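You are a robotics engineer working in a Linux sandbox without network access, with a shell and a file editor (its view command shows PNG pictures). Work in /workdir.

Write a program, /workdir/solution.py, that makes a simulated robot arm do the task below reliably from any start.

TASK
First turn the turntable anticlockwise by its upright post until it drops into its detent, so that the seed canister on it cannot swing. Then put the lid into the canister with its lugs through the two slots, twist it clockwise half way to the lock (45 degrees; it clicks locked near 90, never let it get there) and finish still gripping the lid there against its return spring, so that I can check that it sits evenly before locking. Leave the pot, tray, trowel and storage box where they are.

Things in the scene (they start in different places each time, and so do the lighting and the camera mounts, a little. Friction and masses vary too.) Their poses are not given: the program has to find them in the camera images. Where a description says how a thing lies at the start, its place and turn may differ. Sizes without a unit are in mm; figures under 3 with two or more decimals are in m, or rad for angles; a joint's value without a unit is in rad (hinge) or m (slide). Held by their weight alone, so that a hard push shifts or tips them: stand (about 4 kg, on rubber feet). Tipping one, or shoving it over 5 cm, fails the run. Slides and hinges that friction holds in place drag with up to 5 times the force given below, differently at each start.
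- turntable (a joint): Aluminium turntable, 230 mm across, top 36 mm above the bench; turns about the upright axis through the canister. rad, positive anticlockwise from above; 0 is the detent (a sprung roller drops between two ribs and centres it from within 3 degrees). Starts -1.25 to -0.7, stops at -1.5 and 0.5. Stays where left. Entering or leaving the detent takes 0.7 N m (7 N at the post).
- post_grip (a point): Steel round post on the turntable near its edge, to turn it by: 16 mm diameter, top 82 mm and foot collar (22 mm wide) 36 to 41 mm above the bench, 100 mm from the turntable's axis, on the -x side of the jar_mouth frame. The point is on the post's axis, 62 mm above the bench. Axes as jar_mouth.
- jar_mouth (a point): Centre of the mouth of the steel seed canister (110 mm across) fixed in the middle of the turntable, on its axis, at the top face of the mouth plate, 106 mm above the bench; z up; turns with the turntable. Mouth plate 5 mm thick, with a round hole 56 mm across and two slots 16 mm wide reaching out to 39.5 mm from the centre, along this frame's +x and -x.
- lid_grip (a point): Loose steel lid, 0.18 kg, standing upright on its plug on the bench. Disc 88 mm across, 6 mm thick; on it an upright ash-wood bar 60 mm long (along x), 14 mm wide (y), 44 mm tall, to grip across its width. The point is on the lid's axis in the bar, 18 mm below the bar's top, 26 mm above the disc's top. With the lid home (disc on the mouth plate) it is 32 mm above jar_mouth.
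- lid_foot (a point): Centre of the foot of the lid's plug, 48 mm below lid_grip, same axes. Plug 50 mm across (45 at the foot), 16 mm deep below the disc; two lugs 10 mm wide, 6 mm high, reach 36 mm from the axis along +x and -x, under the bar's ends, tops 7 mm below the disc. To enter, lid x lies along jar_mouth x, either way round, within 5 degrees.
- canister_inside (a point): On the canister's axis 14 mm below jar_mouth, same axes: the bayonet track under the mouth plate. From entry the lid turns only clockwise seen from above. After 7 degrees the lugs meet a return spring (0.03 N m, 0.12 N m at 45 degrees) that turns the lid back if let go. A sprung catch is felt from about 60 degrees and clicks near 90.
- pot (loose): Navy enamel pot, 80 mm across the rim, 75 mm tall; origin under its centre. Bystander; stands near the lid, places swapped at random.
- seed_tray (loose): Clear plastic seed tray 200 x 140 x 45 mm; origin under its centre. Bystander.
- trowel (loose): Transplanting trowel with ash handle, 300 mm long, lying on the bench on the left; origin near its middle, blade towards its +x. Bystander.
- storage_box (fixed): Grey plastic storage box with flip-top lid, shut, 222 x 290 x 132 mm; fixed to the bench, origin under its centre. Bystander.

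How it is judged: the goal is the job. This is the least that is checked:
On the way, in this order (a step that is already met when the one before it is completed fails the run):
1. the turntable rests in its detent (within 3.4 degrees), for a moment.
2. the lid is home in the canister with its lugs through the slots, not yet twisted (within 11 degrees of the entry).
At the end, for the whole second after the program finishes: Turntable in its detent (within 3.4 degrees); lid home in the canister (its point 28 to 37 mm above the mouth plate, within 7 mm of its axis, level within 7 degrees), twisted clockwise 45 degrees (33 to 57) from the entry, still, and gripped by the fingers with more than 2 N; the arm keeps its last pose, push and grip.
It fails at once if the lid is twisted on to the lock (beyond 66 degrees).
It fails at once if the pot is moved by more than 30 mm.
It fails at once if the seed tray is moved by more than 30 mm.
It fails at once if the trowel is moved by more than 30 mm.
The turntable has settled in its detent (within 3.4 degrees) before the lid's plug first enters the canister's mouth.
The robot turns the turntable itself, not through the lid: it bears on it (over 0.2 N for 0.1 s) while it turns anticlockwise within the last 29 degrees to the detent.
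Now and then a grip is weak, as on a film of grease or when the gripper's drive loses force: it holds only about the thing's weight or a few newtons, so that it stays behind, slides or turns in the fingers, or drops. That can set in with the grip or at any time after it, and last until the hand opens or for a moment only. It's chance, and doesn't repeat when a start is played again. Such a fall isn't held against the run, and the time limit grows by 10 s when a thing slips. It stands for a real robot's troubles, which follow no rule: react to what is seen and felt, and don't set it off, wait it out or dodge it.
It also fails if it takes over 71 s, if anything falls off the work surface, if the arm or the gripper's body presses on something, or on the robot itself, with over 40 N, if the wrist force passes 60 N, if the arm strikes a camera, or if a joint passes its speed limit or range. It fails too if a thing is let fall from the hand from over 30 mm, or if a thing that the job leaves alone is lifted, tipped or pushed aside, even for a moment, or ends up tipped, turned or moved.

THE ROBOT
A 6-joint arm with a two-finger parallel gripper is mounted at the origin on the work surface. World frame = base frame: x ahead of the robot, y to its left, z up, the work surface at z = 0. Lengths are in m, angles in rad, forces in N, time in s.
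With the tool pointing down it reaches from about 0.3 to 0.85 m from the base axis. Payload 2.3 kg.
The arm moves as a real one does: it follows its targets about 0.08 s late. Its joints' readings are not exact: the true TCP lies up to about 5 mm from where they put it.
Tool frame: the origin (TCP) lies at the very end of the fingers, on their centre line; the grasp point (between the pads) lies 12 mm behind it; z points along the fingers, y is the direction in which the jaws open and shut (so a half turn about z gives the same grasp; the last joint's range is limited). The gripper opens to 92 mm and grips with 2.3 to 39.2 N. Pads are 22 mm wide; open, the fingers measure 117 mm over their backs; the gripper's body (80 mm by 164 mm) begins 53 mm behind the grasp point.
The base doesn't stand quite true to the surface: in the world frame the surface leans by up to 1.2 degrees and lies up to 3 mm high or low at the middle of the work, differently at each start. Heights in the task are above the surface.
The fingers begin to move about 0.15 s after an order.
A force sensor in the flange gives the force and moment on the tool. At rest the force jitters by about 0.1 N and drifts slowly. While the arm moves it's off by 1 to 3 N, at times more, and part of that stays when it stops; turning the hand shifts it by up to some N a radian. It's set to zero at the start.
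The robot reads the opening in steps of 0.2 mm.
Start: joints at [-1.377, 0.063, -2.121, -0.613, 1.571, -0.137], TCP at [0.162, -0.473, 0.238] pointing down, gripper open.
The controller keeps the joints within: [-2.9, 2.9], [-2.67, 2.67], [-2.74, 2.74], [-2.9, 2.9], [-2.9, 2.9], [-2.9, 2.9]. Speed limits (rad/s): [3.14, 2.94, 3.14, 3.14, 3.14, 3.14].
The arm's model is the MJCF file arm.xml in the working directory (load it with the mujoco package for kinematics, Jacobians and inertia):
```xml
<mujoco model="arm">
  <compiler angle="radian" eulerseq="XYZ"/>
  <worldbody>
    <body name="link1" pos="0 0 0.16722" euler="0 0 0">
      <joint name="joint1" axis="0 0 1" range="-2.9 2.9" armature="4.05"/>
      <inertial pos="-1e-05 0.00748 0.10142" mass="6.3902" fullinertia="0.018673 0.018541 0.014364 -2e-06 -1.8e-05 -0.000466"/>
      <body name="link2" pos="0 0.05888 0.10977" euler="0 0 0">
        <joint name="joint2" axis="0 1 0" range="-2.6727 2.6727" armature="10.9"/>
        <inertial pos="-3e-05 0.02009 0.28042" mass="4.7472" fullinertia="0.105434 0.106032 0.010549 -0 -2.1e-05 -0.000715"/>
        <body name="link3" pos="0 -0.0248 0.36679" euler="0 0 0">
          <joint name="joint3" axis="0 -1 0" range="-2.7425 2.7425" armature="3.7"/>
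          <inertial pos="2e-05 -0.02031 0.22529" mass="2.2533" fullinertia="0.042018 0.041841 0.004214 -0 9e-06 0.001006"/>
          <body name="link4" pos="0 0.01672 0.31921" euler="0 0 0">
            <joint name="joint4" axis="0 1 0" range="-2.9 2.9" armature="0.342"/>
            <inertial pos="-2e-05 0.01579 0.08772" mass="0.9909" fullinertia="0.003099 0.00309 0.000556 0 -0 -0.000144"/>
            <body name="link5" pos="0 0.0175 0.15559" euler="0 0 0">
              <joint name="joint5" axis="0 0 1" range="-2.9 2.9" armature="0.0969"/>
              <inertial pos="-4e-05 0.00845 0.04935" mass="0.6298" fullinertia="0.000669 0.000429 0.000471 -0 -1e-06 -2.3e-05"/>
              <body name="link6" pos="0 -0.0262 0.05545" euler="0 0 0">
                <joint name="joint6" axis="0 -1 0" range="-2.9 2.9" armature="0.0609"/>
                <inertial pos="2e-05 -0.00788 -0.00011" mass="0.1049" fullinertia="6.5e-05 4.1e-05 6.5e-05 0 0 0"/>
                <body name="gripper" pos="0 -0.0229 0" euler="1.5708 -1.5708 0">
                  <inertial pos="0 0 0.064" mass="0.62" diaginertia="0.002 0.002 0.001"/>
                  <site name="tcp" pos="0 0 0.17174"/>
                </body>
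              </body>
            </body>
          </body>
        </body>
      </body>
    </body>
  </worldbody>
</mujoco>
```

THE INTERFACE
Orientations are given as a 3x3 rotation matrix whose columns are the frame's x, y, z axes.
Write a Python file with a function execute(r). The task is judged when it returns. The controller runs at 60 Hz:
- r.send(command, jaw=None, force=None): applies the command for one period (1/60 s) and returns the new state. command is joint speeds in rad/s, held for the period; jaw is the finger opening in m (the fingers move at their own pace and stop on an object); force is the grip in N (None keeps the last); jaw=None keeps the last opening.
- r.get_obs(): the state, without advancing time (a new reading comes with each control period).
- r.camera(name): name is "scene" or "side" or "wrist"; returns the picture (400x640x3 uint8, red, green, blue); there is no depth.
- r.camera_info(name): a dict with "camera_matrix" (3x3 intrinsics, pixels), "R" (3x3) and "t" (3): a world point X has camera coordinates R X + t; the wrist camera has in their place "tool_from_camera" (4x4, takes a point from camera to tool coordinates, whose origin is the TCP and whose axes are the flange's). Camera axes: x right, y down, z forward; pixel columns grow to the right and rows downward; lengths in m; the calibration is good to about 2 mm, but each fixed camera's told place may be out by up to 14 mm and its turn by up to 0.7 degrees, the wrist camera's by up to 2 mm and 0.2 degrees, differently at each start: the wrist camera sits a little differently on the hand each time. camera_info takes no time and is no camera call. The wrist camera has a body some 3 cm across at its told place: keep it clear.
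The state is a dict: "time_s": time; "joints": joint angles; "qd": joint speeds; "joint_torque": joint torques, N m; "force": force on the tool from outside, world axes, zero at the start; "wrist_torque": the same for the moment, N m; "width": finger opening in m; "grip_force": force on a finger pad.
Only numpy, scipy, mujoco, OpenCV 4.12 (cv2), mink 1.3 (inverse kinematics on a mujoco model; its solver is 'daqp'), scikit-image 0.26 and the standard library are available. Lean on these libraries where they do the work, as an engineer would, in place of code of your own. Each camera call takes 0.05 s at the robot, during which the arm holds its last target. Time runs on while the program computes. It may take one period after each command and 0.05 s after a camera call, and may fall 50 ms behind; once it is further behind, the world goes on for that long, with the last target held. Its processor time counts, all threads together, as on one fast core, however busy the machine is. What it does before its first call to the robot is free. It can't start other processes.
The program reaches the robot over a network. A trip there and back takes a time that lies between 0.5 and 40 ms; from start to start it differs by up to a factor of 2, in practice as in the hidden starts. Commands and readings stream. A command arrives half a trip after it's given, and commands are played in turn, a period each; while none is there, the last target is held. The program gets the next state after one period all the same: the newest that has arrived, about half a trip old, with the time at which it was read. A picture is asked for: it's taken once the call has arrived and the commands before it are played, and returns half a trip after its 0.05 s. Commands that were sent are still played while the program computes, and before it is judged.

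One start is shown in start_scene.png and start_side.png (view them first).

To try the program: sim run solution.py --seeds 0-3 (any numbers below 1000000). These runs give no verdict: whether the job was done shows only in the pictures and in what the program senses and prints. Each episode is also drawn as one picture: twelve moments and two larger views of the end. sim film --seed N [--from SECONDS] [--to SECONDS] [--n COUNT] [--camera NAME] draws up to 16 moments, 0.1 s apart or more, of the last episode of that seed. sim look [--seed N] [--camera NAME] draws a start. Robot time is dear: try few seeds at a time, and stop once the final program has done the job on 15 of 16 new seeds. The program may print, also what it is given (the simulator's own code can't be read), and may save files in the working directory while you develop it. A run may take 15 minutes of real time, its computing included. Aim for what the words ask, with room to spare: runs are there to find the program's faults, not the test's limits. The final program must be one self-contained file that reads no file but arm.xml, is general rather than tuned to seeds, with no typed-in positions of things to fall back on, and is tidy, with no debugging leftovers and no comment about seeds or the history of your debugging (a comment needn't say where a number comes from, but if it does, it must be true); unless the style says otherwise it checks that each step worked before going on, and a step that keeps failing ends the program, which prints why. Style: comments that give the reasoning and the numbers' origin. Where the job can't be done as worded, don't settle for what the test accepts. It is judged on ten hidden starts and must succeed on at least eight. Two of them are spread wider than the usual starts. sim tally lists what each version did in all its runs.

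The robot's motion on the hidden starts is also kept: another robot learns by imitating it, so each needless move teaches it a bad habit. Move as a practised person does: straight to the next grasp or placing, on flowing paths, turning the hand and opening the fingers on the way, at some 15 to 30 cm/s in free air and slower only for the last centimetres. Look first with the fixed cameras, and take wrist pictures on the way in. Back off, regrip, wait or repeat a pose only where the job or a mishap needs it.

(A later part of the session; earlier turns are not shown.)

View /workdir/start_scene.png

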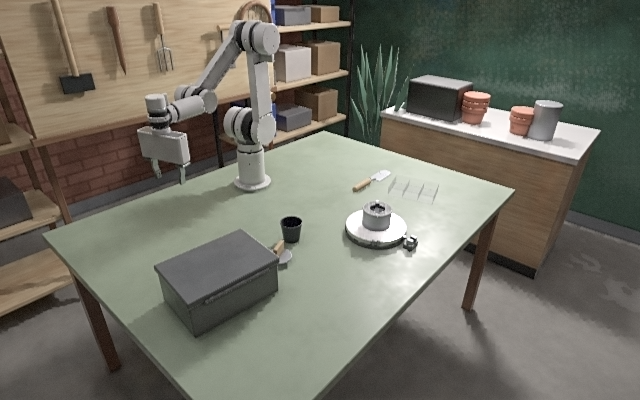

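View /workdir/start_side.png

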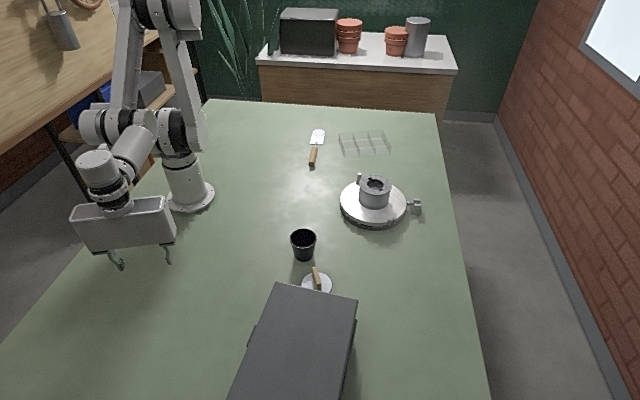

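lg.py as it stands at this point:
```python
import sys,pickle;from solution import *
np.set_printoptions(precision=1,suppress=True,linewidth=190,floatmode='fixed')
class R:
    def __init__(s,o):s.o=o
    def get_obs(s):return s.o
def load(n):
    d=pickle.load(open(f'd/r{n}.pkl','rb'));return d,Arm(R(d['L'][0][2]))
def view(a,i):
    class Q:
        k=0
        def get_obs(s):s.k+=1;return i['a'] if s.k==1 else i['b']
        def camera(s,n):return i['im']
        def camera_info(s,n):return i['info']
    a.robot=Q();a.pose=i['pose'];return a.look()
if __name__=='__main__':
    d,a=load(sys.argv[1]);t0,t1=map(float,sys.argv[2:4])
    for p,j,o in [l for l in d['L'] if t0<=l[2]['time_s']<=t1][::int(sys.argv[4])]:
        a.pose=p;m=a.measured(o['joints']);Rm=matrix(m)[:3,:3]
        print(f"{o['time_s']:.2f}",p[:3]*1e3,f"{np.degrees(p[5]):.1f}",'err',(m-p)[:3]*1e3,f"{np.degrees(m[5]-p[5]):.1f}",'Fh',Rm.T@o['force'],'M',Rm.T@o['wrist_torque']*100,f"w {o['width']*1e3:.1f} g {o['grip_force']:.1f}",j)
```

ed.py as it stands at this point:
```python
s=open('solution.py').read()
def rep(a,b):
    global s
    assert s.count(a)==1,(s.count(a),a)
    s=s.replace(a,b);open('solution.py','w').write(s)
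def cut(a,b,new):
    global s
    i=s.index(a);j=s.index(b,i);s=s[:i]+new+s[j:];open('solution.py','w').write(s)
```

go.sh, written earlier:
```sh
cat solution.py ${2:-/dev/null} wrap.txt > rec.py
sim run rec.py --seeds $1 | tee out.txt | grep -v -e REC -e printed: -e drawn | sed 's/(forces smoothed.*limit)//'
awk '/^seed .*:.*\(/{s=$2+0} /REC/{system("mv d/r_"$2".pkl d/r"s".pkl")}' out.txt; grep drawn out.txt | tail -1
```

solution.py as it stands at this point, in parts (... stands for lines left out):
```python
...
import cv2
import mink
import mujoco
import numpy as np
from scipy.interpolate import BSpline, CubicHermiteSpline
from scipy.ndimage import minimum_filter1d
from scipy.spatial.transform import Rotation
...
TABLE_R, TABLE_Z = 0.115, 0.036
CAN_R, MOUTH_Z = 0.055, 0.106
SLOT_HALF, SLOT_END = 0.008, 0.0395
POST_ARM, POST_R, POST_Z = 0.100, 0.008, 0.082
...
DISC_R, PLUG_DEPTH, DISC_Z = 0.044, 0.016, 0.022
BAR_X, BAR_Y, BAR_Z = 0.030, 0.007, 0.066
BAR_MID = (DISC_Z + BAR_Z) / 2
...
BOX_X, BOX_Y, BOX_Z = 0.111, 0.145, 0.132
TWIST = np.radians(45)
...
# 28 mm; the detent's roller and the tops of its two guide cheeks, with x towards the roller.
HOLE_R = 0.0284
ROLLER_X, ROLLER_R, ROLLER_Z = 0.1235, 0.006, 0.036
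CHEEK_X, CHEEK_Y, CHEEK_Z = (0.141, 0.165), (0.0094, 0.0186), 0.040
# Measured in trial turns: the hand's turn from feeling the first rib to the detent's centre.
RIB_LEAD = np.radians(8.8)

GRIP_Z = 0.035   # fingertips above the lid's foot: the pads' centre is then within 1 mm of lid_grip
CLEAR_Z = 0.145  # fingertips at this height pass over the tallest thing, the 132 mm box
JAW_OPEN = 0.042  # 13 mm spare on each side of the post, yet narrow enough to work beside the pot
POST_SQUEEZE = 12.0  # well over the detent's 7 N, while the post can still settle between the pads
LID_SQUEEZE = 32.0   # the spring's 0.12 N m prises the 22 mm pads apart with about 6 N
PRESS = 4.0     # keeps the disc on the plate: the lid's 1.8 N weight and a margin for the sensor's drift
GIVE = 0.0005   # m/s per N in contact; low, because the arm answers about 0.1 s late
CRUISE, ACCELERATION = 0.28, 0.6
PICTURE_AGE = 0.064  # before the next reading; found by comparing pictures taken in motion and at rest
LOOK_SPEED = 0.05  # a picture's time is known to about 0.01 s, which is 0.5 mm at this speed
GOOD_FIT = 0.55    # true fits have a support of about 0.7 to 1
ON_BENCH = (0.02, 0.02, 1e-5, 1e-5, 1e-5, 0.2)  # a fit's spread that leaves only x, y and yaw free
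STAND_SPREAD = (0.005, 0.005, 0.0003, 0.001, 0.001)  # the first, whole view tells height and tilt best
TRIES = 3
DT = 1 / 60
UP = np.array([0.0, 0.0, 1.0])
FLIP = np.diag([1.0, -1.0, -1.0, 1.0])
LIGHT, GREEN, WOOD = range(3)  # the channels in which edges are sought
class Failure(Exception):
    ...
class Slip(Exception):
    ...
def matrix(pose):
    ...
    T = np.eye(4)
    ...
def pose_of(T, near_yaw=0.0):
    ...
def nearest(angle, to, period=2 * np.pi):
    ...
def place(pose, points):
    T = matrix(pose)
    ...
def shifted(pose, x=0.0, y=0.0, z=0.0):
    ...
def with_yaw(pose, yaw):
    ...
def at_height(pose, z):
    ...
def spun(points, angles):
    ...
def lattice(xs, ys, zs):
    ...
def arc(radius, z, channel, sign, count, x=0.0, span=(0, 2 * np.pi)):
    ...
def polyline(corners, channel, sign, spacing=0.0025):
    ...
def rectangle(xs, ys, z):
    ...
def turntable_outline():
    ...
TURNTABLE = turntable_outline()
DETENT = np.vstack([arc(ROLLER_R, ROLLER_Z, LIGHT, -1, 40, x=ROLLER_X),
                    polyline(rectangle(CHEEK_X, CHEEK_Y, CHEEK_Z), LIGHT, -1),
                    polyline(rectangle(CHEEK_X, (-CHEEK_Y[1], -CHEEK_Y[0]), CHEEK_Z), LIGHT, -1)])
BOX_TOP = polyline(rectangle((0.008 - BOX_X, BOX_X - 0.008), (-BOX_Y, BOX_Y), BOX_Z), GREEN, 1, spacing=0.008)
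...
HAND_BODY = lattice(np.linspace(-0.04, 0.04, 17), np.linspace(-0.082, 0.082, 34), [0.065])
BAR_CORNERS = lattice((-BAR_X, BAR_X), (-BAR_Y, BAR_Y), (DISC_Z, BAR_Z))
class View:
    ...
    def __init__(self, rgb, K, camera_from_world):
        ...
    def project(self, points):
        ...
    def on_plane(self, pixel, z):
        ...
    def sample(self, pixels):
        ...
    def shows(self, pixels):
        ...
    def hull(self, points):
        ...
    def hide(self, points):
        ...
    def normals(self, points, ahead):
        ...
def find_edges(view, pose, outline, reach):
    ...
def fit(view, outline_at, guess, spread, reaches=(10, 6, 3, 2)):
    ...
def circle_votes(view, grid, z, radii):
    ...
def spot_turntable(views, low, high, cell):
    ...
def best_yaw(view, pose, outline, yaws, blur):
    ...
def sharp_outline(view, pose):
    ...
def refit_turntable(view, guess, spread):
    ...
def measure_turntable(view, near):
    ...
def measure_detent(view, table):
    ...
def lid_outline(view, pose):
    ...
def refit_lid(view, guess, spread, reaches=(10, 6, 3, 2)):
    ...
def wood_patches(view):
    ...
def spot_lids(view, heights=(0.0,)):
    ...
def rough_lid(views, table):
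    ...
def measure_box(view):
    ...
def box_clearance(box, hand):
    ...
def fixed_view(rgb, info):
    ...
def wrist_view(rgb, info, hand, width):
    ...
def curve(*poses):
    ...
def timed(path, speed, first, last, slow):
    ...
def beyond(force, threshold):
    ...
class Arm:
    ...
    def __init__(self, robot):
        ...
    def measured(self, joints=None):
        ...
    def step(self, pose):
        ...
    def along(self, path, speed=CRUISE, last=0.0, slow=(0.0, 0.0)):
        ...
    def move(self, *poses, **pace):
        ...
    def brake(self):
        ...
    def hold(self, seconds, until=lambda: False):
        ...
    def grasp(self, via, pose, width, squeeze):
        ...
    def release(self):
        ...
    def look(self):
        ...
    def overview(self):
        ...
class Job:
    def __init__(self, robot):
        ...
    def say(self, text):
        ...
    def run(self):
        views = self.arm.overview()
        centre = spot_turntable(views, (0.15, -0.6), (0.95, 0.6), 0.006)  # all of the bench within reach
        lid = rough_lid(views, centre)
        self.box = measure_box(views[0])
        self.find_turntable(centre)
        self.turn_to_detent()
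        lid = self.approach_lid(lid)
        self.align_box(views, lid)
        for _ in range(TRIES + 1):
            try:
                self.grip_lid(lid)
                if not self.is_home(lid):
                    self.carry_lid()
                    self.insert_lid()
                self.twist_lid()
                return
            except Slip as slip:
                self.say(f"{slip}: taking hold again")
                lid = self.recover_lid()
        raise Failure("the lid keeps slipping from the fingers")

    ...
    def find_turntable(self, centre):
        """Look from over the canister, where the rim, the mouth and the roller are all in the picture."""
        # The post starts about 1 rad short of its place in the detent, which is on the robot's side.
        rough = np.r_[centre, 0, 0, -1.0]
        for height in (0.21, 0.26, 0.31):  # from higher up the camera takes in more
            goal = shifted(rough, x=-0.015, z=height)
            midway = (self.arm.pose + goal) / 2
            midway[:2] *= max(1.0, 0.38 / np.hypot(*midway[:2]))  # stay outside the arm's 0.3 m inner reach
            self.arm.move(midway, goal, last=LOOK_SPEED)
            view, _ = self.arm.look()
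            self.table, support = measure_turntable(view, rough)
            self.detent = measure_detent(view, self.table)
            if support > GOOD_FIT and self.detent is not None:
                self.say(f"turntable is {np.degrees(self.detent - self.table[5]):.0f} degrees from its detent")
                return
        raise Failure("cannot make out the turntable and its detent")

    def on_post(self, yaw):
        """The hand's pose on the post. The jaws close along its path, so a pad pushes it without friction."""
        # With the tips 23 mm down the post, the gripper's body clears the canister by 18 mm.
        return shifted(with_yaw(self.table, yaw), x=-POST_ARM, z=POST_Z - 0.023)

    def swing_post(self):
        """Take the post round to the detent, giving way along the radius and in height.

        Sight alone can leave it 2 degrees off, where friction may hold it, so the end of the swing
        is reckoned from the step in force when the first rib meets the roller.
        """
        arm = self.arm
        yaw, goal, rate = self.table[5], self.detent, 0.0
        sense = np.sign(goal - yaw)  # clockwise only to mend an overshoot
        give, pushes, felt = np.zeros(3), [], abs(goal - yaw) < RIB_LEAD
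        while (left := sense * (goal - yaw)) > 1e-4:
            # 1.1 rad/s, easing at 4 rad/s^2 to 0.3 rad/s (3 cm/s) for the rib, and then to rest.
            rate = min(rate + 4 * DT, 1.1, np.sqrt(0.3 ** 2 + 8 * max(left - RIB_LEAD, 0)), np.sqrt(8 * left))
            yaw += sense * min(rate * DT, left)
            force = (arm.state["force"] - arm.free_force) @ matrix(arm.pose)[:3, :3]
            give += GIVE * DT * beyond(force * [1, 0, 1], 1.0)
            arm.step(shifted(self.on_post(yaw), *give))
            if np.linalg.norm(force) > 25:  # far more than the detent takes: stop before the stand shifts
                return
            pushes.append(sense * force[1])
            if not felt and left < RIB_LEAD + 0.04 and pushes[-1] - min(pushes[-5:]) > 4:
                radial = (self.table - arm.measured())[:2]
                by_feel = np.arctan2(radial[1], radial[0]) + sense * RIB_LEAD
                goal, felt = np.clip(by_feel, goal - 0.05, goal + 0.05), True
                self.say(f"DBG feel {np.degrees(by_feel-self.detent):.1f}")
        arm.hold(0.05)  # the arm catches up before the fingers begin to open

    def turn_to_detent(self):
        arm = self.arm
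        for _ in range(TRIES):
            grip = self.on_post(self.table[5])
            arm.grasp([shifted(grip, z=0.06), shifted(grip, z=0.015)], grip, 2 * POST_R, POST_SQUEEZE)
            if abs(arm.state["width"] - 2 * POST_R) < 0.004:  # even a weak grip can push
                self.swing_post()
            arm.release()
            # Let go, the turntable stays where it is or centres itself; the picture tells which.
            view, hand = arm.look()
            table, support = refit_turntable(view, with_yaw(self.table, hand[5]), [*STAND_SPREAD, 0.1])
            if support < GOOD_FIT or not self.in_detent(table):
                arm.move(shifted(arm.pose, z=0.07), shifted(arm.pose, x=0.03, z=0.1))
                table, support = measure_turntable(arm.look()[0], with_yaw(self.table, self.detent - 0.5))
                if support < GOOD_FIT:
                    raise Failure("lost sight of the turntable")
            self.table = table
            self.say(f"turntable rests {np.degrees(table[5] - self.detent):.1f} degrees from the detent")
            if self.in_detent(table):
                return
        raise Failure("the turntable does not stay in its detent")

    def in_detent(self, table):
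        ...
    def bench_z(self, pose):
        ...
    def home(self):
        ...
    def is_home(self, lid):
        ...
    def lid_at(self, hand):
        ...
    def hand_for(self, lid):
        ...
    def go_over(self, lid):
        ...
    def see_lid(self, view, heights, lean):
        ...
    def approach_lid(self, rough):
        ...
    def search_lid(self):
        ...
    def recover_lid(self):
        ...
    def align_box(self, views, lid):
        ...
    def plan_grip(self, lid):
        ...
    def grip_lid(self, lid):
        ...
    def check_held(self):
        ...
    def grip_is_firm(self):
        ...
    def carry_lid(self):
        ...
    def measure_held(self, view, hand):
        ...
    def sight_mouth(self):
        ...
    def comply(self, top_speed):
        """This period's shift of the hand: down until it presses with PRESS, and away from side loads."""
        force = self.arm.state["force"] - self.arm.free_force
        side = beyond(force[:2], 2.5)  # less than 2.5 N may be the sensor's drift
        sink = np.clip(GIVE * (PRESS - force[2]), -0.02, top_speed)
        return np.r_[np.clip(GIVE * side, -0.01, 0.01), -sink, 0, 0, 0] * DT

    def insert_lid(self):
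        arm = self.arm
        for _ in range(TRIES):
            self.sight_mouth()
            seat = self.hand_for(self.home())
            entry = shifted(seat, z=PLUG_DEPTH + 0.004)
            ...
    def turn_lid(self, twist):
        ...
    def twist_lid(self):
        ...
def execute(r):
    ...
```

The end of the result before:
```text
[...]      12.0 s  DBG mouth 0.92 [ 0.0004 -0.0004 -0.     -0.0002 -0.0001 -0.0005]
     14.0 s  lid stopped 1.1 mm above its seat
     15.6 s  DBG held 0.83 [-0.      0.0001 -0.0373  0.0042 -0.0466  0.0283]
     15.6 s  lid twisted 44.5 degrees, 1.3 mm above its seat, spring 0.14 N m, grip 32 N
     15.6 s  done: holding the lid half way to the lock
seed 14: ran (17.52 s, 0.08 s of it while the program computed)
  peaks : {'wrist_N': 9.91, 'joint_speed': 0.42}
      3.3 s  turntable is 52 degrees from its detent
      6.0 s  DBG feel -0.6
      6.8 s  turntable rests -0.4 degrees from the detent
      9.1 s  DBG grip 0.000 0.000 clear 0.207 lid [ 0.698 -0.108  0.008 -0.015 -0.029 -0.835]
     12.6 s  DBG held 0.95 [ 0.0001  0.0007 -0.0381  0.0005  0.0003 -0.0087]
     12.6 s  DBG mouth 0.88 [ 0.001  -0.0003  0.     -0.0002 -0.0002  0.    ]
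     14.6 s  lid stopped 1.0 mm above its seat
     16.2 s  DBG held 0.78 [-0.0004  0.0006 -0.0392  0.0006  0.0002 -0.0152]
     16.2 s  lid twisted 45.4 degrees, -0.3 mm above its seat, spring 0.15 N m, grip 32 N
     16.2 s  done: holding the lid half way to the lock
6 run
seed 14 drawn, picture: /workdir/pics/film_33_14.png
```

```bash
cd /workdir; sim film --seed 6 --from 9.5 --to 11 --n 12 --camera wrist; python3 lg.py 6 9.7 10.8 4
python3 - <<'E'
from ed import *
rep("GRIP_Z = 0.035   # fingertips above the lid's foot: the pads' centre is then within 1 mm of lid_grip","GRIP_Z = 0.032   # fingertips above the lid's foot: 10 mm over the disc, for a deep hold on the bar")
E
cat > fault.txt <<'E'

_send=Arm.step;_st={}
def _mark(name):
    f=getattr(Job,name)
    def g(s,*a):
        _st.setdefault(name,s.arm.state['time_s']);_st['job']=s;return f(s,*a)
    setattr(Job,name,g)
for _n in('carry_lid','insert_lid','twist_lid','swing_post'):_mark(_n)
def _step(s,pose):
    ph,delay,kind=FAULT
    j,q=s.jaw,s.squeeze;t=s.state['time_s']-_st.get(ph,1e9)-delay
    if t>0 and j>0:_st['over']=1
    if t>0 and 'over' not in _st:
        if kind=='weak':s.squeeze=2.3
        elif kind=='loose':s.jaw=.021
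        elif t<kind:s.jaw=.017
    _send(s,pose);s.jaw,s.squeeze=j,q
Arm.step=_step
E
cat > ft.sh <<'E'
(echo "FAULT=$2"; cat fault.txt) > f.txt; echo "== $2"; bash go.sh $1 f.txt | grep -v -e "DBG feel" -e "turntable is" -e "1 run"
E
bash ft.sh 15 "('carry_lid',0,.5)"; bash ft.sh 16 "('carry_lid',1.0,.3)"; bash ft.sh 17 "('twist_lid',.5,'loose')";  bash ft.sh 18 "('carry_lid',.3,'weak')"
```

```text
picture: /workdir/pics/part_0_6.png
9.71 [ 588.5 -259.1   44.2] -27.4 err [ 1.1 -0.0  8.2] 0.0 Fh [-2.8 -0.9  0.1] M [-2.4  6.5 -4.9] w 89.9 g 0.0 0.0
9.78 [ 588.5 -259.2   42.2] -27.4 err [1.0 0.0 5.3] 0.0 Fh [-2.2 -0.8  0.5] M [-2.6  6.5 -3.9] w 89.9 g 0.0 0.0
9.84 [ 588.5 -259.2   42.1] -27.4 err [0.5 0.4 1.1] 0.0 Fh [-2.2 -1.0  0.0] M [-3.0  6.1 -4.9] w 89.9 g 0.0 0.0
9.91 [ 588.5 -259.2   42.1] -27.4 err [ 0.1  0.6 -0.8] 0.0 Fh [-2.5 -1.1 -0.2] M [-2.5  7.3 -4.6] w 86.4 g 0.0 0.0
9.97 [ 588.5 -259.2   42.1] -27.4 err [ 0.3  0.4 -0.4] 0.0 Fh [-2.5 -0.9 -0.1] M [-1.6  7.7 -5.7] w 78.9 g 0.0 0.0
10.04 [ 588.5 -259.2   42.1] -27.4 err [0.5 0.1 0.5] 0.0 Fh [-2.6 -0.9 -0.3] M [-7.0  9.6 -7.3] w 70.5 g 0.2 0.0
10.11 [ 588.5 -259.2   42.1] -27.4 err [ 0.7 -0.1  1.1] 0.0 Fh [-2.5 -1.0 -0.1] M [-5.7  7.6 -4.7] w 61.9 g 0.2 0.0
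10.18 [ 588.5 -259.2   42.1] -27.4 err [ 0.7 -0.2  1.2] 0.0 Fh [-2.3 -1.1  0.1] M [-7.3  8.6 -5.0] w 53.0 g 0.1 0.0
10.24 [ 588.5 -259.2   42.1] -27.4 err [ 0.6 -0.3  1.2] 0.0 Fh [-2.3 -1.3  0.1] M [-6.2  6.5 -4.9] w 44.4 g 0.1 0.0
10.31 [ 588.5 -259.2   42.1] -27.4 err [ 0.6 -0.4  1.2] 0.0 Fh [-2.3 -1.9  0.3] M [-9.7  8.1 -4.6] w 35.6 g 0.2 0.0
10.38 [ 588.5 -259.2   42.1] -27.4 err [ 0.6 -0.4  1.2] 0.0 Fh [-2.3 -1.3  0.2] M [-6.4  6.8 -3.8] w 27.0 g 0.1 0.0
10.44 [ 588.5 -259.2   42.1] -27.4 err [ 0.6 -0.4  1.2] 0.0 Fh [-2.2 -1.5 -0.0] M [-7.2  7.1 -4.3] w 18.1 g 0.1 0.0
10.51 [ 588.5 -259.2   42.2] -27.4 err [ 0.6 -0.4  1.1] 0.0 Fh [-2.6 -0.8  0.4] M [ 4.2  5.8 -4.2] w 13.9 g 32.0 0.0
10.57 [ 588.5 -259.2   44.2] -27.4 err [ 0.6 -0.3 -0.8] 0.0 Fh [-2.1 -0.9 -0.2] M [ 0.8  5.1 -4.1] w 13.9 g 32.0 0.0
10.64 [ 588.5 -259.2   48.8] -27.4 err [ 0.7 -0.4 -4.9] 0.0 Fh [-2.3 -1.8 -1.4] M [-3.8  6.2 -5.6] w 13.9 g 32.0 0.0
10.71 [ 588.5 -259.2   56.0] -27.4 err [  0.2  -0.1 -10.1] 0.0 Fh [-1.6 -1.6 -2.4] M [-2.1  5.6 -4.5] w 13.9 g 32.0 0.0
10.78 [ 588.5 -259.2   65.9] -27.4 err [  0.0  -0.0 -14.5] 0.0 Fh [-1.9 -1.6 -3.1] M [-0.3  6.5 -4.5] w 13.9 g 32.0 0.0
== ('carry_lid',0,.5)
seed 15: ran (21.11 s, 0.12 s of it while the program computed)
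  peaks : {'wrist_N': 11.08, 'joint_speed': 0.62}
      6.7 s  turntable rests 0.5 degrees from the detent
      9.1 s  DBG grip 0.000 0.000 clear 0.081 lid [ 0.388 -0.247 -0.002  0.009 -0.013  0.923]
     11.2 s  the lid left the fingers: taking hold again
     12.4 s  DBG grip 0.000 0.000 clear 0.085 lid [ 0.386 -0.244 -0.001  0.006 -0.01   0.935]
     16.2 s  DBG held 0.83 [-0.0014  0.0028 -0.0354 -0.0006 -0.0003  0.0085]
     16.2 s  DBG mouth 0.93 [ 0.0008  0.001  -0.     -0.0003  0.     -0.    ]
     18.2 s  lid stopped 0.3 mm above its seat
     19.8 s  DBG held 0.88 [-0.0016  0.0027 -0.0355 -0.0012 -0.0006  0.0183]
     19.8 s  lid twisted 44.5 degrees, 0.4 mm above its seat, spring 0.11 N m, grip 32 N
     19.8 s  done: holding the lid half way to the lock
seed 15 drawn, picture: /workdir/pics/film_34_15.png
== ('carry_lid',1.0,.3)
seed 16: ran (22.91 s, 0.09 s of it while the program computed)
  peaks : {'wrist_N': 10.49, 'joint_speed': 0.39}
      7.3 s  turntable rests 1.0 degrees from the detent
      9.6 s  DBG grip 0.000 0.000 clear 0.159 lid [ 0.562 -0.14   0.008 -0.018 -0.006 -1.412]
     12.4 s  the lid left the fingers: taking hold again
     13.7 s  DBG grip 0.000 0.000 clear 0.202 lid [ 5.880e-01 -8.700e-02  7.000e-03  1.000e-03 -1.400e-02 -1.026e+00]
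     17.8 s  DBG held 0.88 [-0.0004  0.0003 -0.0362 -0.0007 -0.0003  0.0138]
     17.8 s  DBG mouth 0.93 [ 0.0003 -0.0002 -0.0001 -0.0004 -0.0002 -0.0002]
     20.0 s  lid stopped -0.8 mm above its seat
     21.6 s  DBG held 0.92 [ 0.0003  0.0012 -0.0351 -0.0013 -0.0006  0.0179]
     21.6 s  lid twisted 44.8 degrees, 0.1 mm above its seat, spring 0.06 N m, grip 32 N
     21.6 s  done: holding the lid half way to the lock
seed 16 drawn, picture: /workdir/pics/film_35_16.png
== ('twist_lid',.5,'loose')
seed 17: ran (19.52 s, 0.08 s of it while the program computed)
  peaks : {'wrist_N': 10.31, 'joint_speed': 0.61}
      6.8 s  turntable rests 0.9 degrees from the detent
      8.9 s  DBG grip 0.000 0.000 clear 0.157 lid [ 0.576 -0.13   0.005  0.021 -0.008  0.948]
     12.2 s  DBG held 0.78 [-0.0018  0.0015 -0.0352 -0.0005 -0.0004  0.011 ]
     12.2 s  DBG mouth 0.91 [ 0.0006 -0.0007  0.0002  0.     -0.      0.    ]
     14.2 s  lid stopped -0.4 mm above its seat
     16.0 s  the lid did not stay with the hand in the twist: taking hold again
     16.3 s  DBG grip 0.000 0.000 clear 0.400 lid [ 0.525  0.111  0.096  0.01  -0.058 -0.162]
     18.2 s  DBG held 0.79 [ 0.0015  0.001  -0.0294 -0.0004  0.      0.0125]
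     18.2 s  lid twisted 44.2 degrees, 0.9 mm above its seat, spring 0.14 N m, grip 32 N
     18.2 s  done: holding the lid half way to the lock
seed 17 drawn, picture: /workdir/pics/film_36_17.png
== ('carry_lid',.3,'weak')
seed 18: ran (19.65 s, 0.09 s of it while the program computed)
  peaks : {'wrist_N': 10.51, 'joint_speed': 0.39}
      6.6 s  turntable rests 0.5 degrees from the detent
      8.4 s  DBG grip 0.000 0.000 clear 0.155 lid [ 0.591 -0.153  0.008 -0.009 -0.035 -0.558]
     10.3 s  the lid left the fingers: taking hold again
     11.6 s  DBG grip 0.000 0.000 clear 0.173 lid [ 0.571 -0.14   0.011 -0.024 -0.077 -0.563]
     14.8 s  DBG held 0.78 [-0.0035  0.0009 -0.0387  0.0004  0.0001 -0.0035]
     14.8 s  DBG mouth 0.95 [ 0.0012 -0.0001  0.     -0.0003 -0.0004  0.    ]
     16.8 s  lid stopped 2.1 mm above its seat
     18.3 s  DBG held 0.90 [-0.003   0.0009 -0.0385  0.0006  0.0002 -0.0002]
     18.3 s  lid twisted 44.8 degrees, 1.6 mm above its seat, spring 0.16 N m, grip 32 N
     18.3 s  done: holding the lid half way to the lock
seed 18 drawn, picture: /workdir/pics/film_37_18.png
```

View /workdir/pics/part_0_6.png

```bash
cd /workdir; bash ft.sh 19 "('insert_lid',0,.3)"; bash ft.sh 20 "('insert_lid',.3,.3)"; bash ft.sh 21 "('insert_lid',.8,'weak')";  bash ft.sh 22 "('swing_post',.2,'weak')"; bash ft.sh 17 "('carry_lid',1.35,.3)"; bash ft.sh 23 "('carry_lid',.9,'weak')"
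```

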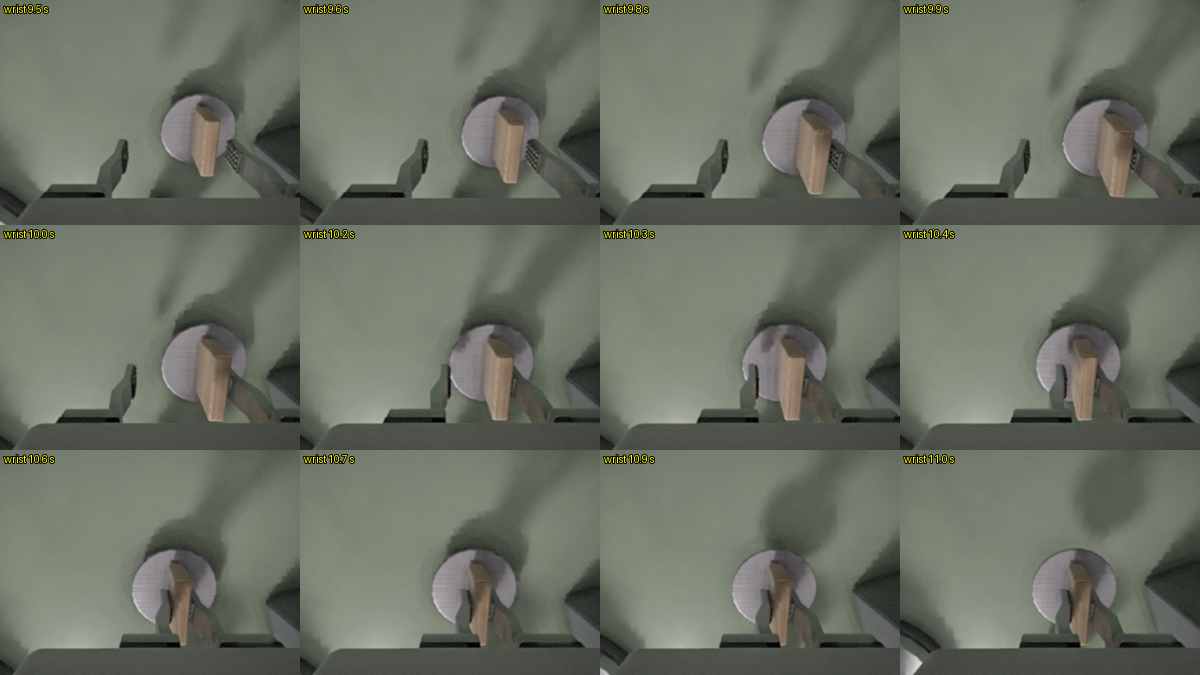

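```text
== ('insert_lid',0,.3)
seed 19: stopped at 14.97 s: the force at the wrist passed 60 N (14.97 s, 0.08 s of it while the program computed)
  peaks : {'wrist_N': 60.76, 'joint_speed': 0.38}
      7.2 s  turntable rests 0.5 degrees from the detent
      9.9 s  DBG grip 0.000 0.000 clear 0.034 lid [ 0.557 -0.276  0.003  0.009 -0.019 -1.596]
     13.9 s  DBG held 0.75 [-0.0016  0.0023 -0.0358 -0.0003 -0.0002  0.0071]
     13.9 s  DBG mouth 0.92 [ 0.0013 -0.0003  0.0002  0.0002  0.     -0.0002]
     14.9 s  lid stopped 37.4 mm above its seat
seed 19 drawn, picture: /workdir/pics/film_38_19.png
== ('insert_lid',.3,.3)
seed 20: ran (21.17 s, 0.07 s of it while the program computed)
  peaks : {'wrist_N': 57.0, 'joint_speed': 0.41}
      7.0 s  turntable rests 0.7 degrees from the detent
      9.5 s  DBG grip 0.000 0.000 clear 0.066 lid [ 0.547 -0.249  0.009 -0.016 -0.02  -1.239]
     13.1 s  DBG held 0.85 [-0.0005  0.0011 -0.0364 -0.0007 -0.0004  0.0116]
     13.1 s  DBG mouth 0.95 [ 0.0001  0.0001  0.     -0.0002  0.0001 -0.0001]
     14.1 s  lid stopped 33.0 mm above its seat
     15.1 s  DBG held 0.52 [ 0.0037 -0.0018 -0.0313 -0.0006 -0.0004  0.0111]
     15.1 s  DBG mouth 0.94 [-0.      0.0019  0.0001 -0.0001  0.     -0.0001]
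     16.5 s  lid stopped 11.0 mm above its seat
     17.5 s  DBG held 0.76 [-0.0021 -0.0155 -0.0555 -0.2634 -0.0163 -0.0735]
     17.5 s  DBG mouth 0.91 [-0.0003 -0.0001  0.0002 -0.0001  0.0001 -0.0001]
     18.9 s  lid stopped 11.8 mm above its seat
     19.9 s  stopped: the lugs do not go through the slots
seed 20 drawn, picture: /workdir/pics/film_39_20.png
== ('insert_lid',.8,'weak')
seed 21: ran (23.22 s, 0.1 s of it while the program computed)
  peaks : {'wrist_N': 11.03, 'joint_speed': 0.52}
      6.5 s  turntable rests 0.6 degrees from the detent
      8.7 s  DBG grip 0.000 0.000 clear 0.048 lid [ 0.555 -0.238  0.007 -0.009  0.022 -1.971]
     12.2 s  DBG held 0.92 [ 0.0002  0.0011 -0.0364  0.0004  0.0001 -0.0092]
     12.2 s  DBG mouth 0.91 [ 0.0003 -0.0014  0.0001 -0.0001 -0.      0.0001]
     14.4 s  lid stopped -1.2 mm above its seat
     14.7 s  the lid did not stay with the hand in the twist: taking hold again
     15.1 s  DBG grip 0.000 0.000 clear 0.270 lid [ 0.563  0.039  0.106 -0.015 -0.031 -0.104]
     16.9 s  DBG held 0.83 [-0.0049  0.0015 -0.0453 -0.0001 -0.0001  0.0024]
     16.9 s  DBG mouth 0.96 [ 0.0005  0.0034  0.     -0.0001 -0.0002  0.0001]
     19.0 s  lid stopped -0.0 mm above its seat
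     19.3 s  the lid did not stay with the hand in the twist: taking hold again
     19.7 s  DBG grip 0.000 0.000 clear 0.275 lid [ 0.558  0.045  0.091 -0.021 -0.002 -0.299]
     21.9 s  DBG held 0.90 [-0.0004  0.0009 -0.0331 -0.0004 -0.0002  0.0159]
     21.9 s  lid twisted 44.0 degrees, -1.5 mm above its seat, spring 0.10 N m, grip 32 N
     21.9 s  done: holding the lid half way to the lock
seed 21 drawn, picture: /workdir/pics/film_40_21.png
== ('swing_post',.2,'weak')
seed 22: ran (18.02 s, 0.08 s of it while the program computed)
  peaks : {'wrist_N': 12.67, 'joint_speed': 0.4}
      6.7 s  turntable rests 0.3 degrees from the detent
      9.2 s  DBG grip 0.000 0.000 clear 0.038 lid [ 0.614 -0.315  0.004 -0.011 -0.008  0.46 ]
     13.0 s  DBG held 0.87 [-0.0031  0.001  -0.0365 -0.0002 -0.0001  0.0071]
     13.0 s  DBG mouth 0.93 [-0.0002 -0.0003  0.0002  0.0001  0.      0.0001]
     15.1 s  lid stopped -0.2 mm above its seat
     16.7 s  DBG held 0.93 [-0.0035  0.0007 -0.0388 -0.0008 -0.0003  0.0222]
     16.7 s  lid twisted 44.1 degrees, -2.3 mm above its seat, spring 0.18 N m, grip 32 N
     16.7 s  done: holding the lid half way to the lock
seed 22 drawn, picture: /workdir/pics/film_41_22.png
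== ('carry_lid',1.35,.3)
seed 17: ran (20.99 s, 0.09 s of it while the program computed)
  peaks : {'wrist_N': 9.61, 'joint_speed': 0.61}
      6.8 s  turntable rests 1.0 degrees from the detent
      8.9 s  DBG grip 0.000 0.000 clear 0.157 lid [ 0.576 -0.13   0.005  0.02  -0.008  0.944]
     12.2 s  DBG held 0.12 [ 0.0039 -0.0012 -0.0314  0.      0.     -0.001 ]
     12.2 s  DBG mouth 0.88 [ 0.0006 -0.0007  0.0001  0.0001  0.     -0.0001]
     12.2 s  the lid left the fingers: taking hold again
     13.3 s  DBG grip 0.000 0.000 clear 0.307 lid [ 0.546  0.015  0.044  0.029 -0.031  0.123]
     16.1 s  DBG held 0.77 [-0.0025  0.0016 -0.0355 -0.0003 -0.0002  0.0064]
     16.1 s  DBG mouth 0.90 [-0.0003  0.0004  0.0002  0.0001 -0.0001 -0.0001]
     18.1 s  lid stopped -0.3 mm above its seat
     19.6 s  DBG held 0.93 [-0.0019  0.0009 -0.0349 -0.0004 -0.0002  0.016 ]
     19.6 s  lid twisted 44.4 degrees, -0.5 mm above its seat, spring 0.14 N m, grip 32 N
     19.7 s  done: holding the lid half way to the lock
seed 17 drawn, picture: /workdir/pics/film_42_17.png
== ('carry_lid',.9,'weak')
seed 23: ran (23.01 s, 0.1 s of it while the program computed)
  peaks : {'wrist_N': 10.89, 'joint_speed': 0.39}
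      7.9 s  turntable rests -4.2 degrees from the detent
      9.9 s  turntable rests -1.4 degrees from the detent
     12.8 s  DBG grip 0.000 0.000 clear 0.088 lid [ 0.631 -0.301  0.013 -0.006 -0.012 -1.842]
     16.8 s  DBG held 0.81 [-0.0005  0.0008 -0.0358 -0.0005 -0.0003  0.0097]
     16.8 s  DBG mouth 0.88 [ 0.001  -0.0006  0.0001 -0.     -0.0001  0.0001]
     18.9 s  lid stopped -0.4 mm above its seat
     19.2 s  the lid did not stay with the hand in the twist: taking hold again
     19.6 s  DBG grip 0.000 0.000 clear 0.477 lid [ 0.575  0.172  0.095  0.002 -0.022 -0.257]
     21.6 s  DBG held 0.72 [-0.0006  0.0001 -0.0336 -0.0003 -0.0001  0.0094]
     21.6 s  lid twisted 44.4 degrees, -1.9 mm above its seat, spring 0.12 N m, grip 32 N
     21.7 s  done: holding the lid half way to the lock
seed 23 drawn, picture: /workdir/pics/film_43_23.png
```

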